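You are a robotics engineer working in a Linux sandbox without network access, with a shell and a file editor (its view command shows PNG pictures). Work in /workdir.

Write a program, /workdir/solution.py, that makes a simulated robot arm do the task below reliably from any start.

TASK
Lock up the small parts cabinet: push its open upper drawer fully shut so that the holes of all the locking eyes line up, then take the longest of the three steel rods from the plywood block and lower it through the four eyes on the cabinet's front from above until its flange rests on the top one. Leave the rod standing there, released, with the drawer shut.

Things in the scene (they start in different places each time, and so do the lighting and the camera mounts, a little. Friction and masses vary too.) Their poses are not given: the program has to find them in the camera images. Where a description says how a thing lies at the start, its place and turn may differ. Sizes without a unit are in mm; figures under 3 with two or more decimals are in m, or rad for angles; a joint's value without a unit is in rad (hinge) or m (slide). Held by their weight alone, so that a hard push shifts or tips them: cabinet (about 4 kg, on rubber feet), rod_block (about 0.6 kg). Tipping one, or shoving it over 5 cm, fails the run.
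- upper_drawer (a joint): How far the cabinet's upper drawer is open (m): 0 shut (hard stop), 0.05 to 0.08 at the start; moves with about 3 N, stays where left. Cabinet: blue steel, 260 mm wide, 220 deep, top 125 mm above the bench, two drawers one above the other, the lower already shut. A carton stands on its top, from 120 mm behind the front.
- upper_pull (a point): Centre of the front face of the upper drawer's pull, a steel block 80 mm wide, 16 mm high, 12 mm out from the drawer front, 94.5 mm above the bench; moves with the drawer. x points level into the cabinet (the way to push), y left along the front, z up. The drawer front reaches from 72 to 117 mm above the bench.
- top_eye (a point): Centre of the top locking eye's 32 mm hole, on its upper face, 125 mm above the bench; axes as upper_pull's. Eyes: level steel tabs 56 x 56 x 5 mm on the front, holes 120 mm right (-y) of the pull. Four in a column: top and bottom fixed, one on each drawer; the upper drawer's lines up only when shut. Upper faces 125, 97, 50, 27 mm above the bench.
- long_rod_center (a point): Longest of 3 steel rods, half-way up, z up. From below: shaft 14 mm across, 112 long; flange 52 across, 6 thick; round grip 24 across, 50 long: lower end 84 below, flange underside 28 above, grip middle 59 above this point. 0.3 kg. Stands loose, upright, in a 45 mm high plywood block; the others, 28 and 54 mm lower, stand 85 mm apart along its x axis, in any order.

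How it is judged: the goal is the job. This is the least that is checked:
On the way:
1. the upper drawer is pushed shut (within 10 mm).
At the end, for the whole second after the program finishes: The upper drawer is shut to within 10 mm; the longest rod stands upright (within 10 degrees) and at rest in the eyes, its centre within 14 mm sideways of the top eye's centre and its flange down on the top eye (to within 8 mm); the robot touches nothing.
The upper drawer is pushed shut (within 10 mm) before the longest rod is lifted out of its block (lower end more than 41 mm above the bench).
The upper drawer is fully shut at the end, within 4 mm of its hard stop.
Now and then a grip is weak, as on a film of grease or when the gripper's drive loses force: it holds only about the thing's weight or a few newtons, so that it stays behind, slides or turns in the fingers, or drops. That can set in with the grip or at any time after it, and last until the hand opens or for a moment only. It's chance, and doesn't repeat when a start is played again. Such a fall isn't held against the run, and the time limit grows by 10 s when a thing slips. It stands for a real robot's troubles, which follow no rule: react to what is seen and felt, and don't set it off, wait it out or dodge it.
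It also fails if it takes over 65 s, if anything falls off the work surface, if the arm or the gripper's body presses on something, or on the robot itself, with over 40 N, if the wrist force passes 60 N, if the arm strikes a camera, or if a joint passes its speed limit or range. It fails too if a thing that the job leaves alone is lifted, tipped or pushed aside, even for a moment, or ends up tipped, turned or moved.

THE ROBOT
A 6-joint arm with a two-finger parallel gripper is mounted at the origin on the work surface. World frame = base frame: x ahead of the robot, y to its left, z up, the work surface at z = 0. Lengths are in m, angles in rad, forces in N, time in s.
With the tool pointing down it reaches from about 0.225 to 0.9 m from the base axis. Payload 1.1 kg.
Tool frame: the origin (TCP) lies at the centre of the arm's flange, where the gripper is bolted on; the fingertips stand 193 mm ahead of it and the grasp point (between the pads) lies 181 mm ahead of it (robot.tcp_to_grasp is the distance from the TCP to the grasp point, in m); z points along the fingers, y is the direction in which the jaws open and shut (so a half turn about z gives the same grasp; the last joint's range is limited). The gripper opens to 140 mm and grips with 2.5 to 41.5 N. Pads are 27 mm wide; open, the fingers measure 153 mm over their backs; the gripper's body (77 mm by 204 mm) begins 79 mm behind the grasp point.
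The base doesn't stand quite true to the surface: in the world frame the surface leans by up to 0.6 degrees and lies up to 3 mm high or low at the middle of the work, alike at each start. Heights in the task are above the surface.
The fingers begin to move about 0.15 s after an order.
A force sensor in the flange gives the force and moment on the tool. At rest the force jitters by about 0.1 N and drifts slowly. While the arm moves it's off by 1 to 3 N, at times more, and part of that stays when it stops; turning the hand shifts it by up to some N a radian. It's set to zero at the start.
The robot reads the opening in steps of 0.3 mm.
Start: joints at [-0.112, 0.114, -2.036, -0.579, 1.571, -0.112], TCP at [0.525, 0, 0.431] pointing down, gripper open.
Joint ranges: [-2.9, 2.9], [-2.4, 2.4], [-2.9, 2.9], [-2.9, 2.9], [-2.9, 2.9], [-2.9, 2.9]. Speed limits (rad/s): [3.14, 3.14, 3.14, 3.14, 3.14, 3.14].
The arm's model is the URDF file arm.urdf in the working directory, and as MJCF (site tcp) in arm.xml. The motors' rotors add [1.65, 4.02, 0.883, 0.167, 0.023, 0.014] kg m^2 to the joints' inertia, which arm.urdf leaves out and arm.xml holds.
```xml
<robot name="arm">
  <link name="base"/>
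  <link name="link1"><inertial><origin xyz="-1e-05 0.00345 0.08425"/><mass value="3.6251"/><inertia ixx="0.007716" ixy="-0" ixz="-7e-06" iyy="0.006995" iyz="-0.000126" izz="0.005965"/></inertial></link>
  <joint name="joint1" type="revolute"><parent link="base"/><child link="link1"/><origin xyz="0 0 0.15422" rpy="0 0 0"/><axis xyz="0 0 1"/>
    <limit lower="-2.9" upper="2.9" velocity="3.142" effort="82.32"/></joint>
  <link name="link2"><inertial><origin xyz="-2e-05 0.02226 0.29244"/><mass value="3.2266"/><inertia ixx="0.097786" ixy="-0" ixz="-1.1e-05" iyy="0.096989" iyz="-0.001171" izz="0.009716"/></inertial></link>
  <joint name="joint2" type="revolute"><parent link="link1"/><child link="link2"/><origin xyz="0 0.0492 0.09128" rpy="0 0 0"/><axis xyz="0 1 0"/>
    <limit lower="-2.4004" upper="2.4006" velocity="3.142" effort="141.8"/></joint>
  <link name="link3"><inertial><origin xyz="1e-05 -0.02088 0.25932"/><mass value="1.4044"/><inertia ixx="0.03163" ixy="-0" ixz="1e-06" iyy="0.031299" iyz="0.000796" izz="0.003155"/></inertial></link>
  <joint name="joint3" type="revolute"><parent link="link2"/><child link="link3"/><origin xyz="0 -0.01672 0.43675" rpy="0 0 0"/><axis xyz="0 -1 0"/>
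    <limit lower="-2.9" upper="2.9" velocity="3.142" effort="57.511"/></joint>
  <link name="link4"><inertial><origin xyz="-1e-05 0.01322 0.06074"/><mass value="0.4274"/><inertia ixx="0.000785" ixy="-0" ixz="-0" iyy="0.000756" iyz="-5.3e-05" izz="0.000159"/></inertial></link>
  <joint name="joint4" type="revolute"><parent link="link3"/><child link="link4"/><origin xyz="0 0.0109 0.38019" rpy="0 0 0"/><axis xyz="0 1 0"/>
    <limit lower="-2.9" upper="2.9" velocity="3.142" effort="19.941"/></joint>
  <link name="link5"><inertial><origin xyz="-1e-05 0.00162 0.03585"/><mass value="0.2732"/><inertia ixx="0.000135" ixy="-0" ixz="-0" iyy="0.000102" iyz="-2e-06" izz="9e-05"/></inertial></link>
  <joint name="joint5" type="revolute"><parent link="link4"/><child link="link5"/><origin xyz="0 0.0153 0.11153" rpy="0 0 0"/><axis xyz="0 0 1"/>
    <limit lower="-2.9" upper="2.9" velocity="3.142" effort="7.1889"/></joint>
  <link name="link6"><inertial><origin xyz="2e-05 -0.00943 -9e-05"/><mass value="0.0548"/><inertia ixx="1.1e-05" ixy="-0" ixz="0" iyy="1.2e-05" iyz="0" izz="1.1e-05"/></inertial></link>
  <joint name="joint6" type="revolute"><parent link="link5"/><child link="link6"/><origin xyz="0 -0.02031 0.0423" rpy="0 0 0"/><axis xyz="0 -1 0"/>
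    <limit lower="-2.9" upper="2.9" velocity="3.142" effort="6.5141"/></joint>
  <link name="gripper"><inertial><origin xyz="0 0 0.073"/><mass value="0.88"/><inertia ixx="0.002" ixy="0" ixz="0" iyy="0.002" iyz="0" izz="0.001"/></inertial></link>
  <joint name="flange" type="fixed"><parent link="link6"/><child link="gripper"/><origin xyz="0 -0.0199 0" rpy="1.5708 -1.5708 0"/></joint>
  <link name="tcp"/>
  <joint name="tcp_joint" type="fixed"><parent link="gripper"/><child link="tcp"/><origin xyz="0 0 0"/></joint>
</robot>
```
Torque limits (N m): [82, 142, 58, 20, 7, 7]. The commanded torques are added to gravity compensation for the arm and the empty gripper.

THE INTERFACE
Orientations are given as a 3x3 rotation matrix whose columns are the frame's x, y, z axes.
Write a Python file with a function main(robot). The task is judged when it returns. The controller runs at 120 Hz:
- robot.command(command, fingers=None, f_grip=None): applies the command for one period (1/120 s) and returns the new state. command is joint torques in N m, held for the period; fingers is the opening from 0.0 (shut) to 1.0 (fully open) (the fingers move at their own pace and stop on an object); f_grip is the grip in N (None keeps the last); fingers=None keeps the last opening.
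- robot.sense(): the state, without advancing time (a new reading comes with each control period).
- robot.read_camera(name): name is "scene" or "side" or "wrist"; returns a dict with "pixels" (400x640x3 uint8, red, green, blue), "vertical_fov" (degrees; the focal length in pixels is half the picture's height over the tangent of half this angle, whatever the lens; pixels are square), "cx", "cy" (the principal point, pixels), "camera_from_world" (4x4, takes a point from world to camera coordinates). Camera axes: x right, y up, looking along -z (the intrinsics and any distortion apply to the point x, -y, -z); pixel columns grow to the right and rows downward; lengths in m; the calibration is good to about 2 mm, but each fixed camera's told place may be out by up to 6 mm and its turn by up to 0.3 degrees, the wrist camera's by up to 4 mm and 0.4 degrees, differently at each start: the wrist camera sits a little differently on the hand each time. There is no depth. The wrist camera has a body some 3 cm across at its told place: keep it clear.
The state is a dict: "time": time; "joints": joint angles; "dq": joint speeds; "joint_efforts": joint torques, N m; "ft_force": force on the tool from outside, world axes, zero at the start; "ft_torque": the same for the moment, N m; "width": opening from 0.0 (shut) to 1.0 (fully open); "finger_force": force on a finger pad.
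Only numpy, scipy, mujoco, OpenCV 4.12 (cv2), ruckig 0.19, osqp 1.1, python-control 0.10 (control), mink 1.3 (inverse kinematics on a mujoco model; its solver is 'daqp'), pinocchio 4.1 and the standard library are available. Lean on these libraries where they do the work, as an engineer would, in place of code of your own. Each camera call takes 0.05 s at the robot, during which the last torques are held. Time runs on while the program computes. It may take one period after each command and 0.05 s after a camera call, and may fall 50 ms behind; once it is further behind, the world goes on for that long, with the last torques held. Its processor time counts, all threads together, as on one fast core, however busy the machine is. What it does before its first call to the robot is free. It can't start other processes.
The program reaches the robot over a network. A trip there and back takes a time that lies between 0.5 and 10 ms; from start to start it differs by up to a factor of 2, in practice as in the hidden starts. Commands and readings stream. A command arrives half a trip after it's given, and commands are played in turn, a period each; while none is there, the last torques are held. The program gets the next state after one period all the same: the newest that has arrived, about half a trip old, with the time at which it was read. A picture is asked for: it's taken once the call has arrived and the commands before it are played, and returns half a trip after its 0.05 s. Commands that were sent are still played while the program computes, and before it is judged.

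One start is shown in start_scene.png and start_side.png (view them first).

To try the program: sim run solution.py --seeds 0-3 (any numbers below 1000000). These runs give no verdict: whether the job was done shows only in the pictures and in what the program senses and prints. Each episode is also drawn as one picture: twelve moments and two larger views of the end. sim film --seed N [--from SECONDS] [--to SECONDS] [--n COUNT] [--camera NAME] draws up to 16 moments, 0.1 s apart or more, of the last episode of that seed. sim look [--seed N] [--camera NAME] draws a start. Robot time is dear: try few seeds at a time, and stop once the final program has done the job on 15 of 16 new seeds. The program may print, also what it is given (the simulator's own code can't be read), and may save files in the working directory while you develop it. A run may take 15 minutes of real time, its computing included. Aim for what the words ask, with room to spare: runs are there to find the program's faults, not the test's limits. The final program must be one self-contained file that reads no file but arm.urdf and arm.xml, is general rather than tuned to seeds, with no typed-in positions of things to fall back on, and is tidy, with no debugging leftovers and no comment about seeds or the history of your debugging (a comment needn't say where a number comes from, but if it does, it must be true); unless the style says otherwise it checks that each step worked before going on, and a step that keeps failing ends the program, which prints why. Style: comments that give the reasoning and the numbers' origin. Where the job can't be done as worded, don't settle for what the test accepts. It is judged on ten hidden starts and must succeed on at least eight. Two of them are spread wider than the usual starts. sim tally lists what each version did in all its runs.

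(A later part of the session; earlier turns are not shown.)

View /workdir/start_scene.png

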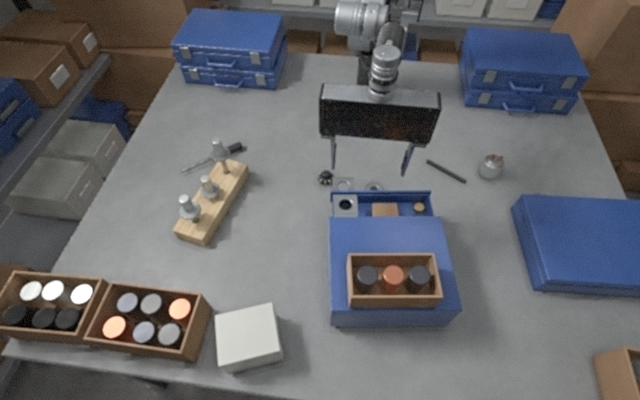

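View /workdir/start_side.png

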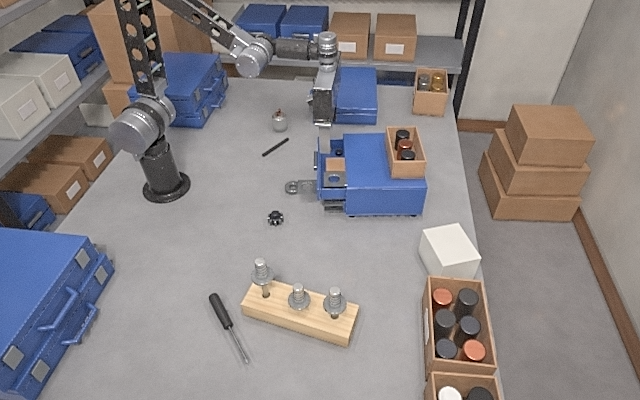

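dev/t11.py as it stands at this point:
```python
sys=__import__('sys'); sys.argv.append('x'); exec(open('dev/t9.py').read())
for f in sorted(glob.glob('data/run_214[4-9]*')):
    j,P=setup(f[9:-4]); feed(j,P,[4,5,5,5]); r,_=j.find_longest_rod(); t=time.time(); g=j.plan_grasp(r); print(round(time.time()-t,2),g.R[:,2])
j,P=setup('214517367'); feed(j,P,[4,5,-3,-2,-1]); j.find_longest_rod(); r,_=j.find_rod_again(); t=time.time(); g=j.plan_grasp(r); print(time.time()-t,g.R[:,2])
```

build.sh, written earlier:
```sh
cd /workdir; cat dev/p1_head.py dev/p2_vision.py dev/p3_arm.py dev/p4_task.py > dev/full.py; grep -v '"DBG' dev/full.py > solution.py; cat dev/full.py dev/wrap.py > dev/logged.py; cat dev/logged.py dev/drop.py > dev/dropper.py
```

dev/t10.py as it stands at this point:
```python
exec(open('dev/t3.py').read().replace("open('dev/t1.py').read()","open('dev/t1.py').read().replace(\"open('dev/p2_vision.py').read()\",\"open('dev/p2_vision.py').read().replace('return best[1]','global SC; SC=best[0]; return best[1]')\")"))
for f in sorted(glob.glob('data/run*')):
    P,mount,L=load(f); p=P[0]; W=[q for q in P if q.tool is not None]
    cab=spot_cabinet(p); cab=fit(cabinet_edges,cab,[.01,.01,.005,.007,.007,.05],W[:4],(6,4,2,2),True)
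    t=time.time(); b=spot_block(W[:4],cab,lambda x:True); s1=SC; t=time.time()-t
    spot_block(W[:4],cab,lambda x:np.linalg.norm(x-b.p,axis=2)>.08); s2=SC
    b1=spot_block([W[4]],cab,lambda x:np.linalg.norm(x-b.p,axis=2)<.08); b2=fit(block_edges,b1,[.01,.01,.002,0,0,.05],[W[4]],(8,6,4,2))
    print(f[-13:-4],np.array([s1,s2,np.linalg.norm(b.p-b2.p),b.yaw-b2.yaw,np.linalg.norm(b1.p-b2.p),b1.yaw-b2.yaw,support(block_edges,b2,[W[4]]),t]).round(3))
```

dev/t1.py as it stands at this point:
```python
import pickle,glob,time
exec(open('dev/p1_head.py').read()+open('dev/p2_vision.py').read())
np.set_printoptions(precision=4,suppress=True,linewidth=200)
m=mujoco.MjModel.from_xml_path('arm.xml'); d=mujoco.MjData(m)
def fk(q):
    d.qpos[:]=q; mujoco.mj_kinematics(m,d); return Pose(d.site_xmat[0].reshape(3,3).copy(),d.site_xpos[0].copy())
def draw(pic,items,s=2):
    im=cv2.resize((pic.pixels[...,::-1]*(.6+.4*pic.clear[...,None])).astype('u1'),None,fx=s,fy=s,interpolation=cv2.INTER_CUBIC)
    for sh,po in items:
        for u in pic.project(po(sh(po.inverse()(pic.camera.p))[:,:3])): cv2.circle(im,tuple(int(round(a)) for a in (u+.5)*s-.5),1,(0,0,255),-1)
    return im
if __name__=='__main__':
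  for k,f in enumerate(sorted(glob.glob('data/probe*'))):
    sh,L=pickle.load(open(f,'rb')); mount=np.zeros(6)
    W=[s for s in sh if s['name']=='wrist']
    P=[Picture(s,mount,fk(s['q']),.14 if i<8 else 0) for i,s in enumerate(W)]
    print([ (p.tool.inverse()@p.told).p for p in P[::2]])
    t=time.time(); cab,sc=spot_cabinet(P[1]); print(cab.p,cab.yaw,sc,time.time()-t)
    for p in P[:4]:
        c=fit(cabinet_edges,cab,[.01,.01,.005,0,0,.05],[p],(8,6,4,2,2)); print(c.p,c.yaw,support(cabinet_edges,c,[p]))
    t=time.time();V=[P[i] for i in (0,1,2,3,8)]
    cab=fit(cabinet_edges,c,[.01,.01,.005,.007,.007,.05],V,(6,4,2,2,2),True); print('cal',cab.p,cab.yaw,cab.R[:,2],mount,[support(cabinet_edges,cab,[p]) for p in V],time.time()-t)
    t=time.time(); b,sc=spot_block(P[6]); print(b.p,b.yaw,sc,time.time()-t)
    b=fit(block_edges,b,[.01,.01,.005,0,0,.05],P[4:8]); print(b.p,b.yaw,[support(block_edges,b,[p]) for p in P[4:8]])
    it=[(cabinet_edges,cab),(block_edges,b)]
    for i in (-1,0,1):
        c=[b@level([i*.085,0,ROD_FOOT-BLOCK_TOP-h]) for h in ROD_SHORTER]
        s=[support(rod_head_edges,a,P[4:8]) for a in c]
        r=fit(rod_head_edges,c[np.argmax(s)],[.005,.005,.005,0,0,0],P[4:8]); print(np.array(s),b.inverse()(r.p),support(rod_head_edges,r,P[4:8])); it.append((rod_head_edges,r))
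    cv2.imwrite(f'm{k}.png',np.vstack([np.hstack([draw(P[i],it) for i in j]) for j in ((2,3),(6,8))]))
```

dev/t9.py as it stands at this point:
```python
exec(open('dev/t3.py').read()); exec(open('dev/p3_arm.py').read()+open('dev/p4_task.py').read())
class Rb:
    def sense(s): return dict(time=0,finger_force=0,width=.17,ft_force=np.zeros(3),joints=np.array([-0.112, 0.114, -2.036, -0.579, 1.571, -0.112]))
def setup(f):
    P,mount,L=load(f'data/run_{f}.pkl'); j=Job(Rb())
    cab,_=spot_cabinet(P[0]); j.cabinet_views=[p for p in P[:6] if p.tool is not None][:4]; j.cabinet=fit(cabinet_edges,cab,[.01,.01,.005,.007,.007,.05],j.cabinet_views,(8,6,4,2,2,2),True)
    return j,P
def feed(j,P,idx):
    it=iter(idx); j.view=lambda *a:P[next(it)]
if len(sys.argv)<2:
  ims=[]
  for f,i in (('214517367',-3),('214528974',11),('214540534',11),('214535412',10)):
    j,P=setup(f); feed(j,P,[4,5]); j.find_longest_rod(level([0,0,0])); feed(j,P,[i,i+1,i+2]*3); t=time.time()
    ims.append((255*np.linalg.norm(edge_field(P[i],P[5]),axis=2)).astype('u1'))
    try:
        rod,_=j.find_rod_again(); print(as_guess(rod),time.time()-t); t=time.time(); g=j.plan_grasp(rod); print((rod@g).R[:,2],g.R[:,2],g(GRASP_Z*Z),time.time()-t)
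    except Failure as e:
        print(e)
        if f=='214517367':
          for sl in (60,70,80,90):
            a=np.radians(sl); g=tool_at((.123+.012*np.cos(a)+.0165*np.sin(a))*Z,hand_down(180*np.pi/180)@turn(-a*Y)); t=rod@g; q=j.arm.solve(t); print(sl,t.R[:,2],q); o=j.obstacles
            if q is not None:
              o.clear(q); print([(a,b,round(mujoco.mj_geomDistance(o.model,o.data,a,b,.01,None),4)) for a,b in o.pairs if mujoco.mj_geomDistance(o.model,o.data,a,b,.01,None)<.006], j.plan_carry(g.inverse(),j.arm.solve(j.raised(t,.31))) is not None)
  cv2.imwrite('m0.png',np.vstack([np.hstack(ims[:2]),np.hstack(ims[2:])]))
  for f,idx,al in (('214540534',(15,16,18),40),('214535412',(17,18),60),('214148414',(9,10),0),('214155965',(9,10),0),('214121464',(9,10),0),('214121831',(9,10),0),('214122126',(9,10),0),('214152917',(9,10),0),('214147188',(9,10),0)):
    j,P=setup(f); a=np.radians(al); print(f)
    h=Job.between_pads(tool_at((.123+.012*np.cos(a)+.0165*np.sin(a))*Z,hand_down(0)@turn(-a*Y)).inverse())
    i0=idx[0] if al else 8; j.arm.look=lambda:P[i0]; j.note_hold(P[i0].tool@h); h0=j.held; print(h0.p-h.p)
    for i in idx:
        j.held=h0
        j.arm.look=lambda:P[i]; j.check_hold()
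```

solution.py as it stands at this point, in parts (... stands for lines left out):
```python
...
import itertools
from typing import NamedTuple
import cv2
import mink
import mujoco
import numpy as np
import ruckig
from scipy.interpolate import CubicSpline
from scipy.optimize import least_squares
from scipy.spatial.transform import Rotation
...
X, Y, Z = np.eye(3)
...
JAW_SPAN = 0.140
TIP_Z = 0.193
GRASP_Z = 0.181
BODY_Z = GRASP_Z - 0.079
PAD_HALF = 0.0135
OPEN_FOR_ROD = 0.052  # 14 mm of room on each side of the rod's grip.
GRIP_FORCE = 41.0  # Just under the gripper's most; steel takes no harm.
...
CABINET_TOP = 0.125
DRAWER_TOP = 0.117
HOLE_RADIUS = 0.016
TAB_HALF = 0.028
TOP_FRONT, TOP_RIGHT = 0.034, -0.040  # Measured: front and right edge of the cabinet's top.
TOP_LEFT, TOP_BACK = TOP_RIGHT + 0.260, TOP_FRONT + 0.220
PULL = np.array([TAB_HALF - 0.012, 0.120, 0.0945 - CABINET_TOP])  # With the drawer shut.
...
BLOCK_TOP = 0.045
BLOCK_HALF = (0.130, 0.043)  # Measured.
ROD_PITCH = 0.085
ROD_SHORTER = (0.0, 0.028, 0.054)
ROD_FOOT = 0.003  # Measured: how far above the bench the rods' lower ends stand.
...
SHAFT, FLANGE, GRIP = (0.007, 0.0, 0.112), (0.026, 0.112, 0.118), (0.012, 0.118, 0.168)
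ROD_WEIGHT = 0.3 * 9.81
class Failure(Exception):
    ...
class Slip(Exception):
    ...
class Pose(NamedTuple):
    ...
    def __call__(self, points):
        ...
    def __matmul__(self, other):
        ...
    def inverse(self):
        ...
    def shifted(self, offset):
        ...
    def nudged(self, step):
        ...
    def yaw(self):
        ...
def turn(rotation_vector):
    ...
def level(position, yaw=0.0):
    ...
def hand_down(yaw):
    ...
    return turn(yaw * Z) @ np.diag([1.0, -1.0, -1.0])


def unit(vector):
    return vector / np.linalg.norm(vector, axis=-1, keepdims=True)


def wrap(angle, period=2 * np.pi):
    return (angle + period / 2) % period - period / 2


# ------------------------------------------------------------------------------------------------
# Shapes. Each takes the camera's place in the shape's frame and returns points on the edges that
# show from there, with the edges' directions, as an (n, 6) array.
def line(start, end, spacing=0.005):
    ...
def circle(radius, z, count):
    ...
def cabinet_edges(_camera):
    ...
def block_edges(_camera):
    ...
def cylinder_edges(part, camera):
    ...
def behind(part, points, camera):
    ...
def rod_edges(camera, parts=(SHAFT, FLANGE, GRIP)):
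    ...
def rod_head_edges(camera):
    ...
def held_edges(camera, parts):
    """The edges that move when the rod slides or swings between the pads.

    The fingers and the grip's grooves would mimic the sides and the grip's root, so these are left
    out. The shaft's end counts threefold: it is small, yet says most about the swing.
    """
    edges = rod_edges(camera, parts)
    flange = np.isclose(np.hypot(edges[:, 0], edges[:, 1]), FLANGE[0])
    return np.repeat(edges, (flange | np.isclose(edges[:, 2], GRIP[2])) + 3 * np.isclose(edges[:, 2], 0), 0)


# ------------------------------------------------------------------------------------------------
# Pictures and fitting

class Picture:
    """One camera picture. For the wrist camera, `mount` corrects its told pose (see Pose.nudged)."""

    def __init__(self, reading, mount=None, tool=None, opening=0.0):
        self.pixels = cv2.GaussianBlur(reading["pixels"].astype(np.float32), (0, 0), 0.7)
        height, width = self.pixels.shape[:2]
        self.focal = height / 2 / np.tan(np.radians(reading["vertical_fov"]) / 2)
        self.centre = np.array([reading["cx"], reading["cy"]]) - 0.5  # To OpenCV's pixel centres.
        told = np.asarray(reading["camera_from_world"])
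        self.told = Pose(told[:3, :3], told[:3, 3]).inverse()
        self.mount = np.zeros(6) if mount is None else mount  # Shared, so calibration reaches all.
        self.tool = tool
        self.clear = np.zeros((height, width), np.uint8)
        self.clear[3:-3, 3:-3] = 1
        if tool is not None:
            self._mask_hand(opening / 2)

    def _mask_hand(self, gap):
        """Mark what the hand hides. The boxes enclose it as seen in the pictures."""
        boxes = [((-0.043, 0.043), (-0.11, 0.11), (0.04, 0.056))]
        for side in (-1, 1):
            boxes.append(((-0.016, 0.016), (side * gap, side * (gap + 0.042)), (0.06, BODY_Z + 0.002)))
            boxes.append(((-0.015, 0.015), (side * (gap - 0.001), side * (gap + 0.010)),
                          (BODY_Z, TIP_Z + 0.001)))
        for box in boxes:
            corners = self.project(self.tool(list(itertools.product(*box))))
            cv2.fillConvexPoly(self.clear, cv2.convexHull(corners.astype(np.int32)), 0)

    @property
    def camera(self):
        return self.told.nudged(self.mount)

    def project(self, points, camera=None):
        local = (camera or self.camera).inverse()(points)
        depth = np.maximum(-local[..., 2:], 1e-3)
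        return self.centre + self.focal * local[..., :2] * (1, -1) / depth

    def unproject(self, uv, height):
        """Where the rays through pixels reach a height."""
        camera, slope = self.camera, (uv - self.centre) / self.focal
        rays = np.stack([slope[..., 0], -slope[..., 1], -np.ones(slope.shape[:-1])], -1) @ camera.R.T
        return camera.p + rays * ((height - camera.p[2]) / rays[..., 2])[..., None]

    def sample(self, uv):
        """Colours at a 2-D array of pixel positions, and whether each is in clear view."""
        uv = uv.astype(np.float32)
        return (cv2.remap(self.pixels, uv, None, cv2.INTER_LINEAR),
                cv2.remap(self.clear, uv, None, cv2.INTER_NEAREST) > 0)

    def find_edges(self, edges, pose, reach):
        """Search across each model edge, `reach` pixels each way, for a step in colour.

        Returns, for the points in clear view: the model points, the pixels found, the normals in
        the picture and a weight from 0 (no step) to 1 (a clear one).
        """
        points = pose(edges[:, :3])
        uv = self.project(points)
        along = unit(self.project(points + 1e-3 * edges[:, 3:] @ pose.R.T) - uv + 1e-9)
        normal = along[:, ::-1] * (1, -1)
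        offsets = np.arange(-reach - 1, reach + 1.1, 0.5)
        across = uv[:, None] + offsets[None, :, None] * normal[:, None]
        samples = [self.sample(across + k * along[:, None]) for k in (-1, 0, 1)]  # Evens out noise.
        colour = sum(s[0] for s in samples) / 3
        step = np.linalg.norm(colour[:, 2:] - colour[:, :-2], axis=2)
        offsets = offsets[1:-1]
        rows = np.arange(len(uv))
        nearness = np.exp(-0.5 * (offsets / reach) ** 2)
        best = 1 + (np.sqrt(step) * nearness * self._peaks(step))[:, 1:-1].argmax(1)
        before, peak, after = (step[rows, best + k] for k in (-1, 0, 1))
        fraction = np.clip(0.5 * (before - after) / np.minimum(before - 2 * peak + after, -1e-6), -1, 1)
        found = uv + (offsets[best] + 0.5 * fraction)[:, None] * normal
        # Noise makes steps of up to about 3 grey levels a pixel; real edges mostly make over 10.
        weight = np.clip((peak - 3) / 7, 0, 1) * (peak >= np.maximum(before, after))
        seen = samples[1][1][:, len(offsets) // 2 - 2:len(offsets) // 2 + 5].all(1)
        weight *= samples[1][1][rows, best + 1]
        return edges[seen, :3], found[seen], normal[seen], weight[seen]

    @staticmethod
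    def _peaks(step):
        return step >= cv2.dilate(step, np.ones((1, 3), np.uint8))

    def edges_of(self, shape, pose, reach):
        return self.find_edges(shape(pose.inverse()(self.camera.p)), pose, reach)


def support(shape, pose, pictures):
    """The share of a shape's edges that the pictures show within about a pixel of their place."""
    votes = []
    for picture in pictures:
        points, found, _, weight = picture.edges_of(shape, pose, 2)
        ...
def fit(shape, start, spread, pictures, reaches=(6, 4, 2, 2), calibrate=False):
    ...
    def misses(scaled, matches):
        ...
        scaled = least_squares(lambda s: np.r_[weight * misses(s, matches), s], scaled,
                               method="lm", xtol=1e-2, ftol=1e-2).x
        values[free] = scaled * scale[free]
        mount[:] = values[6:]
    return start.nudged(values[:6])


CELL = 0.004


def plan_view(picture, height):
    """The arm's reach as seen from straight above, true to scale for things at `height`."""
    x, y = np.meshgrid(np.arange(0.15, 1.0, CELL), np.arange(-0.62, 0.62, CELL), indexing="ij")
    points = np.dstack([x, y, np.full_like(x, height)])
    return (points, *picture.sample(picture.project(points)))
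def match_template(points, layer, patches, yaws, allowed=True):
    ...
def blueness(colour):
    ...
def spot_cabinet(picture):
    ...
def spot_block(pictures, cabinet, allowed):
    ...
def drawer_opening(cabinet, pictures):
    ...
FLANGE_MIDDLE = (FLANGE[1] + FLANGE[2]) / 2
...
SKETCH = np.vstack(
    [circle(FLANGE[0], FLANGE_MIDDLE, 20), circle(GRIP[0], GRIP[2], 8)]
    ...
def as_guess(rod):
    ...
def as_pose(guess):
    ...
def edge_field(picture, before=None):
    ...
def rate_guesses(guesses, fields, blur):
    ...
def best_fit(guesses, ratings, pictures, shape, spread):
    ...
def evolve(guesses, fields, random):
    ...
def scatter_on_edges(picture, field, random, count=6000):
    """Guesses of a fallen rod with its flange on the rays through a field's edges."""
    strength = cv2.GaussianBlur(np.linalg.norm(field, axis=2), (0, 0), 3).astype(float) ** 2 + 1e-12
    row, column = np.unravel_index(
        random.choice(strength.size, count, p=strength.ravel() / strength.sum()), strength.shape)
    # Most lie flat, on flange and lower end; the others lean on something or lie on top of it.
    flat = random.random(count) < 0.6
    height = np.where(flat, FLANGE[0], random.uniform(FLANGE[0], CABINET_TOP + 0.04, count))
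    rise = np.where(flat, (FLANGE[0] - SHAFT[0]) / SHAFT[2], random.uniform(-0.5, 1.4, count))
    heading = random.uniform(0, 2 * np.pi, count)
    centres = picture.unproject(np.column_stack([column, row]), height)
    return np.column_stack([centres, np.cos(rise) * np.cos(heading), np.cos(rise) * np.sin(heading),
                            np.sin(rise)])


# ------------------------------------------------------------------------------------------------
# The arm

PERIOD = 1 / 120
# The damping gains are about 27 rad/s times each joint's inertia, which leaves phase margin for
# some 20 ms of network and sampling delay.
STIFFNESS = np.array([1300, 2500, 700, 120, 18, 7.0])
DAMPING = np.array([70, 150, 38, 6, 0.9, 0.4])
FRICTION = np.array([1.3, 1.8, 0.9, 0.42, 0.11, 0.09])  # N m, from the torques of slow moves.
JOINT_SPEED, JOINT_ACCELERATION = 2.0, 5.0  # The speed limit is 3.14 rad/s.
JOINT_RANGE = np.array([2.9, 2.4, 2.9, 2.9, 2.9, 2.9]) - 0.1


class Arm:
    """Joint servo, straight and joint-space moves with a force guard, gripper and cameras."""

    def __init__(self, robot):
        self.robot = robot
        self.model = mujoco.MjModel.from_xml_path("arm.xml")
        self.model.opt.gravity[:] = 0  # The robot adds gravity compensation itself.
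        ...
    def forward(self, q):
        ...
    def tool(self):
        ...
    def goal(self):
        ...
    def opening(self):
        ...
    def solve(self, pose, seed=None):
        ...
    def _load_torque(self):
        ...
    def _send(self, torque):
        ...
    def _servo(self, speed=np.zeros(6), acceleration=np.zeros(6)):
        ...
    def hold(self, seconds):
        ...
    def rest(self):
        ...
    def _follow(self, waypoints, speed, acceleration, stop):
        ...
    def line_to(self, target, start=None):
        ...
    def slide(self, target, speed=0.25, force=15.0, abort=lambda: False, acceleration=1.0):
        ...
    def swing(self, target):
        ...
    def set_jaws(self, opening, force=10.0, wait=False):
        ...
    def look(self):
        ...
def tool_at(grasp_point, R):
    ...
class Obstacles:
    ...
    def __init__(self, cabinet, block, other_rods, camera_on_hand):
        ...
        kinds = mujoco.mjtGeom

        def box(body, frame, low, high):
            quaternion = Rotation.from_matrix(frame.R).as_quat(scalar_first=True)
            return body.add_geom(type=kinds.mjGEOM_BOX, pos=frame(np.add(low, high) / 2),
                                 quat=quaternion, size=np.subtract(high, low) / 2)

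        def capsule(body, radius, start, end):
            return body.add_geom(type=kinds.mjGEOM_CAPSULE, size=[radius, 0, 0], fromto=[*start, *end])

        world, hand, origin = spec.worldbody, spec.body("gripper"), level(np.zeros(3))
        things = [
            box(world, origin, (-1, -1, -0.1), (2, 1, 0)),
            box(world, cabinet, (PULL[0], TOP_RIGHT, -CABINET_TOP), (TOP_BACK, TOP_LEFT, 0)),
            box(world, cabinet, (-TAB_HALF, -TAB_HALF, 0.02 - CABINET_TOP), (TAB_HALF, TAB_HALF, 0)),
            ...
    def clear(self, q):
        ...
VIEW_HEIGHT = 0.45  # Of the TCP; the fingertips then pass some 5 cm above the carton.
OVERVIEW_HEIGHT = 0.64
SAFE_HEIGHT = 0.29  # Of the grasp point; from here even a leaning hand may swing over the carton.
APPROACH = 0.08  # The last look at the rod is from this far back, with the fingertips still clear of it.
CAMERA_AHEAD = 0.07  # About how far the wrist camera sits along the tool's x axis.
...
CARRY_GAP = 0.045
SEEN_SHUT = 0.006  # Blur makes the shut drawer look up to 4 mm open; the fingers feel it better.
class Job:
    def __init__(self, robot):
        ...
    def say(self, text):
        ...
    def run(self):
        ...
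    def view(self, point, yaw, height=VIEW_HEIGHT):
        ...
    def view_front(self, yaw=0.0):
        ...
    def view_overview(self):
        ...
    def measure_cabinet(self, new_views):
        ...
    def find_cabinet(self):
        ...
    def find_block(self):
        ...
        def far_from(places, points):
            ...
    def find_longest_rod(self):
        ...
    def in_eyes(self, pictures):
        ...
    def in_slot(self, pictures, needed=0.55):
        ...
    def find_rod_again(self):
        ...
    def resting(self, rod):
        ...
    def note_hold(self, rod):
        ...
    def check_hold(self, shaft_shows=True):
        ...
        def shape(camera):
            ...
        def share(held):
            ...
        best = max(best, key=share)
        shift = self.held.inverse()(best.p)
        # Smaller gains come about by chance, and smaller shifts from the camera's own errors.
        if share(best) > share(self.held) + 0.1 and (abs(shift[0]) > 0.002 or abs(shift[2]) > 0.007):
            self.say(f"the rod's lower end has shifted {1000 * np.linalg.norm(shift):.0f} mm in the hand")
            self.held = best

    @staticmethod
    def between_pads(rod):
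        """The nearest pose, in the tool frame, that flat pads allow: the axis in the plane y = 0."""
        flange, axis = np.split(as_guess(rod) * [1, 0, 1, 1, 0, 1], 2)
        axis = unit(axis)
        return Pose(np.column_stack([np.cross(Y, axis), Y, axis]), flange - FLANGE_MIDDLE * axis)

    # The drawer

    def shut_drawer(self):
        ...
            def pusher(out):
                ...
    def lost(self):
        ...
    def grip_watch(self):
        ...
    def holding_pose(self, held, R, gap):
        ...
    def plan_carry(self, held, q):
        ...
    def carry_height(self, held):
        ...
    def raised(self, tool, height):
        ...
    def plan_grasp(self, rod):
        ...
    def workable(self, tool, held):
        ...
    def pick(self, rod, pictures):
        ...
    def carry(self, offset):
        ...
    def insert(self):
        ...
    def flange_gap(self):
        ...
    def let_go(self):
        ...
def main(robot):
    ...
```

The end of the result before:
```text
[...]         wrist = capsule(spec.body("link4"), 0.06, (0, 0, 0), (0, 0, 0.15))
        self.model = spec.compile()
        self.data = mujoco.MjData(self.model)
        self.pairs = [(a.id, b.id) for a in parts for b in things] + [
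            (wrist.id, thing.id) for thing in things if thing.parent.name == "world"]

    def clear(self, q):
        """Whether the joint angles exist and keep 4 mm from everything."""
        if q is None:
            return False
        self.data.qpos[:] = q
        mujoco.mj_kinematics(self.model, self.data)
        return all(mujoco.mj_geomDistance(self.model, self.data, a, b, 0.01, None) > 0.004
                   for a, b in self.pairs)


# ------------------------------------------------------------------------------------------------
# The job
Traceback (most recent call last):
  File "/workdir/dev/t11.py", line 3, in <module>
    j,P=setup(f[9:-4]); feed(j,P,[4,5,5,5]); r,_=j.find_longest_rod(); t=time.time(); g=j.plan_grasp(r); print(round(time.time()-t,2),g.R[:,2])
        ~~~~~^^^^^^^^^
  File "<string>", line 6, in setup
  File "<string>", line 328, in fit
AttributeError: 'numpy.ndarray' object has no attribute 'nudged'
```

```bash
cd /workdir; python - <<'E'
s=open('dev/p2_vision.py').read()
s=s.replace('''"""One camera picture. For the wrist camera, `mount` corrects its told pose (see Pose.nudged)."""''','''"""One picture from the wrist camera. `mount` corrects the camera's told pose (see Pose.nudged)."""''')
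s=s.replace("mount=None, tool=None, opening=0.0):","mount, tool, opening):").replace("np.zeros(6) if mount is None else mount  # Shared, so calibration reaches all.","mount  # All pictures share this array, so a calibration reaches them all.")
s=s.replace("        if tool is not None:\n            self._mask_hand","        self._mask_hand")
s=s.replace('''    @staticmethod
    def _peaks(step):
        return step >= cv2.dilate(step, np.ones((1, 3), np.uint8))

''','').replace("        best = 1 + (np.sqrt(step) * nearness * self._peaks(step))","        peaks = step >= cv2.dilate(step, np.ones((1, 3), np.uint8))\n        best = 1 + (np.sqrt(step) * nearness * peaks)")
s=s.replace('''    def edges_of(self, shape, pose, reach):
        return self.find_edges(shape(pose.inverse()(self.camera.p)), pose, reach)

''','').replace("def find_edges(self, edges, pose, reach):","def find_edges(self, shape, pose, reach):").replace("        points = pose(edges[:, :3])\n","        edges = shape(pose.inverse()(self.camera.p))\n        points = pose(edges[:, :3])\n").replace("edges_of(","find_edges(")
s=s.replace("CELL = 0.004\n","# "+"-"*96+"\n# Finding things roughly, by colour\n\nCELL = 0.004  # Of the plan view; half a cell's error is well within what `fit` recovers.\n")
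open('dev/p2_vision.py','w').write(s)
s=open('dev/p1_head.py').read()
s=s.replace("def wrap(angle, period=2 * np.pi):\n    return (angle + period / 2) % period - period / 2","def wrap(angle):\n    return (angle + np.pi) % (2 * np.pi) - np.pi")
open('dev/p1_head.py','w').write(s)
s=open('dev/p3_arm.py').read()
s=s.replace("gripper and cameras.","gripper and wrist camera.").replace("# The damping gains are about 27 rad/s times","# The damping gains are roughly 27 rad/s times")
s=s.replace("        def capsule(body, radius, start, end):\n",'        def capsule(body, radius, start, end):\n            """For the links, whose thickness is a guess: the arm\'s model gives no shapes."""\n')
open('dev/p3_arm.py','w').write(s)
E
sed -i 's/cab,_=spot_cabinet(P\[0\]); j/cab=spot_cabinet(P[0]); j/' dev/t9.py; sh dev/build.sh; python dev/t11.py | grep -v longest; python -m pyflakes solution.py
```

```text
  0.0 s: DBG block 0.94 lead 0.47
0.02 [ 0.  0. -1.]
  0.0 s: DBG block 0.96 lead 0.50
0.02 [ 0.  0. -1.]
  0.0 s: DBG block 0.96 lead 0.52
0.01 [ 0.  0. -1.]
  0.0 s: DBG block 0.91 lead 0.56
0.01 [ 0.  0. -1.]
  0.0 s: DBG block 0.96 lead 0.43
0.01 [ 0.  0. -1.]
  0.0 s: DBG block 0.98 lead 0.45
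0.02 [ 0.  0. -1.]
  0.0 s: DBG block 0.98 lead 0.41
0.02 [ 0.  0. -1.]
  0.0 s: DBG block 0.98 lead 0.38
0.02 [ 0.  0. -1.]
  0.0 s: DBG block 0.98 lead 0.42
0.01 [ 0.  0. -1.]
  0.0 s: DBG block 0.99 lead 0.43
0.01 [ 0.  0. -1.]
  0.0 s: DBG block 0.97 lead 0.52
0.01 [ 0.  0. -1.]
  0.0 s: DBG block 0.96 lead 0.50
  0.0 s: DBG in_slot 0.23 [ 0.0001 -0.0001 -0.0001] [0.1052 0.1028 0.9891]
  0.0 s: DBG lost 0.29 [ 0.5223 -0.2239  0.02   -0.0214 -0.9865  0.1626] -> [ 0.5209 -0.229   0.0431 -0.0249 -0.9896  0.1419] 0.55
  0.0 s: the rod has fallen to [ 0.521 -0.226  0.043]
Traceback (most recent call last):
  File "/workdir/dev/t11.py", line 4, in <module>
    j,P=setup('214517367'); feed(j,P,[4,5,-3,-2,-1]); j.find_longest_rod(); r,_=j.find_rod_again(); t=time.time(); g=j.plan_grasp(r); print(time.time()-t,g.R[:,2])
                                                                                                                     ~~~~~~~~~~~~^^^
  File "<string>", line 621, in plan_grasp
x.Failure: the hand cannot get at the rod where it is
```

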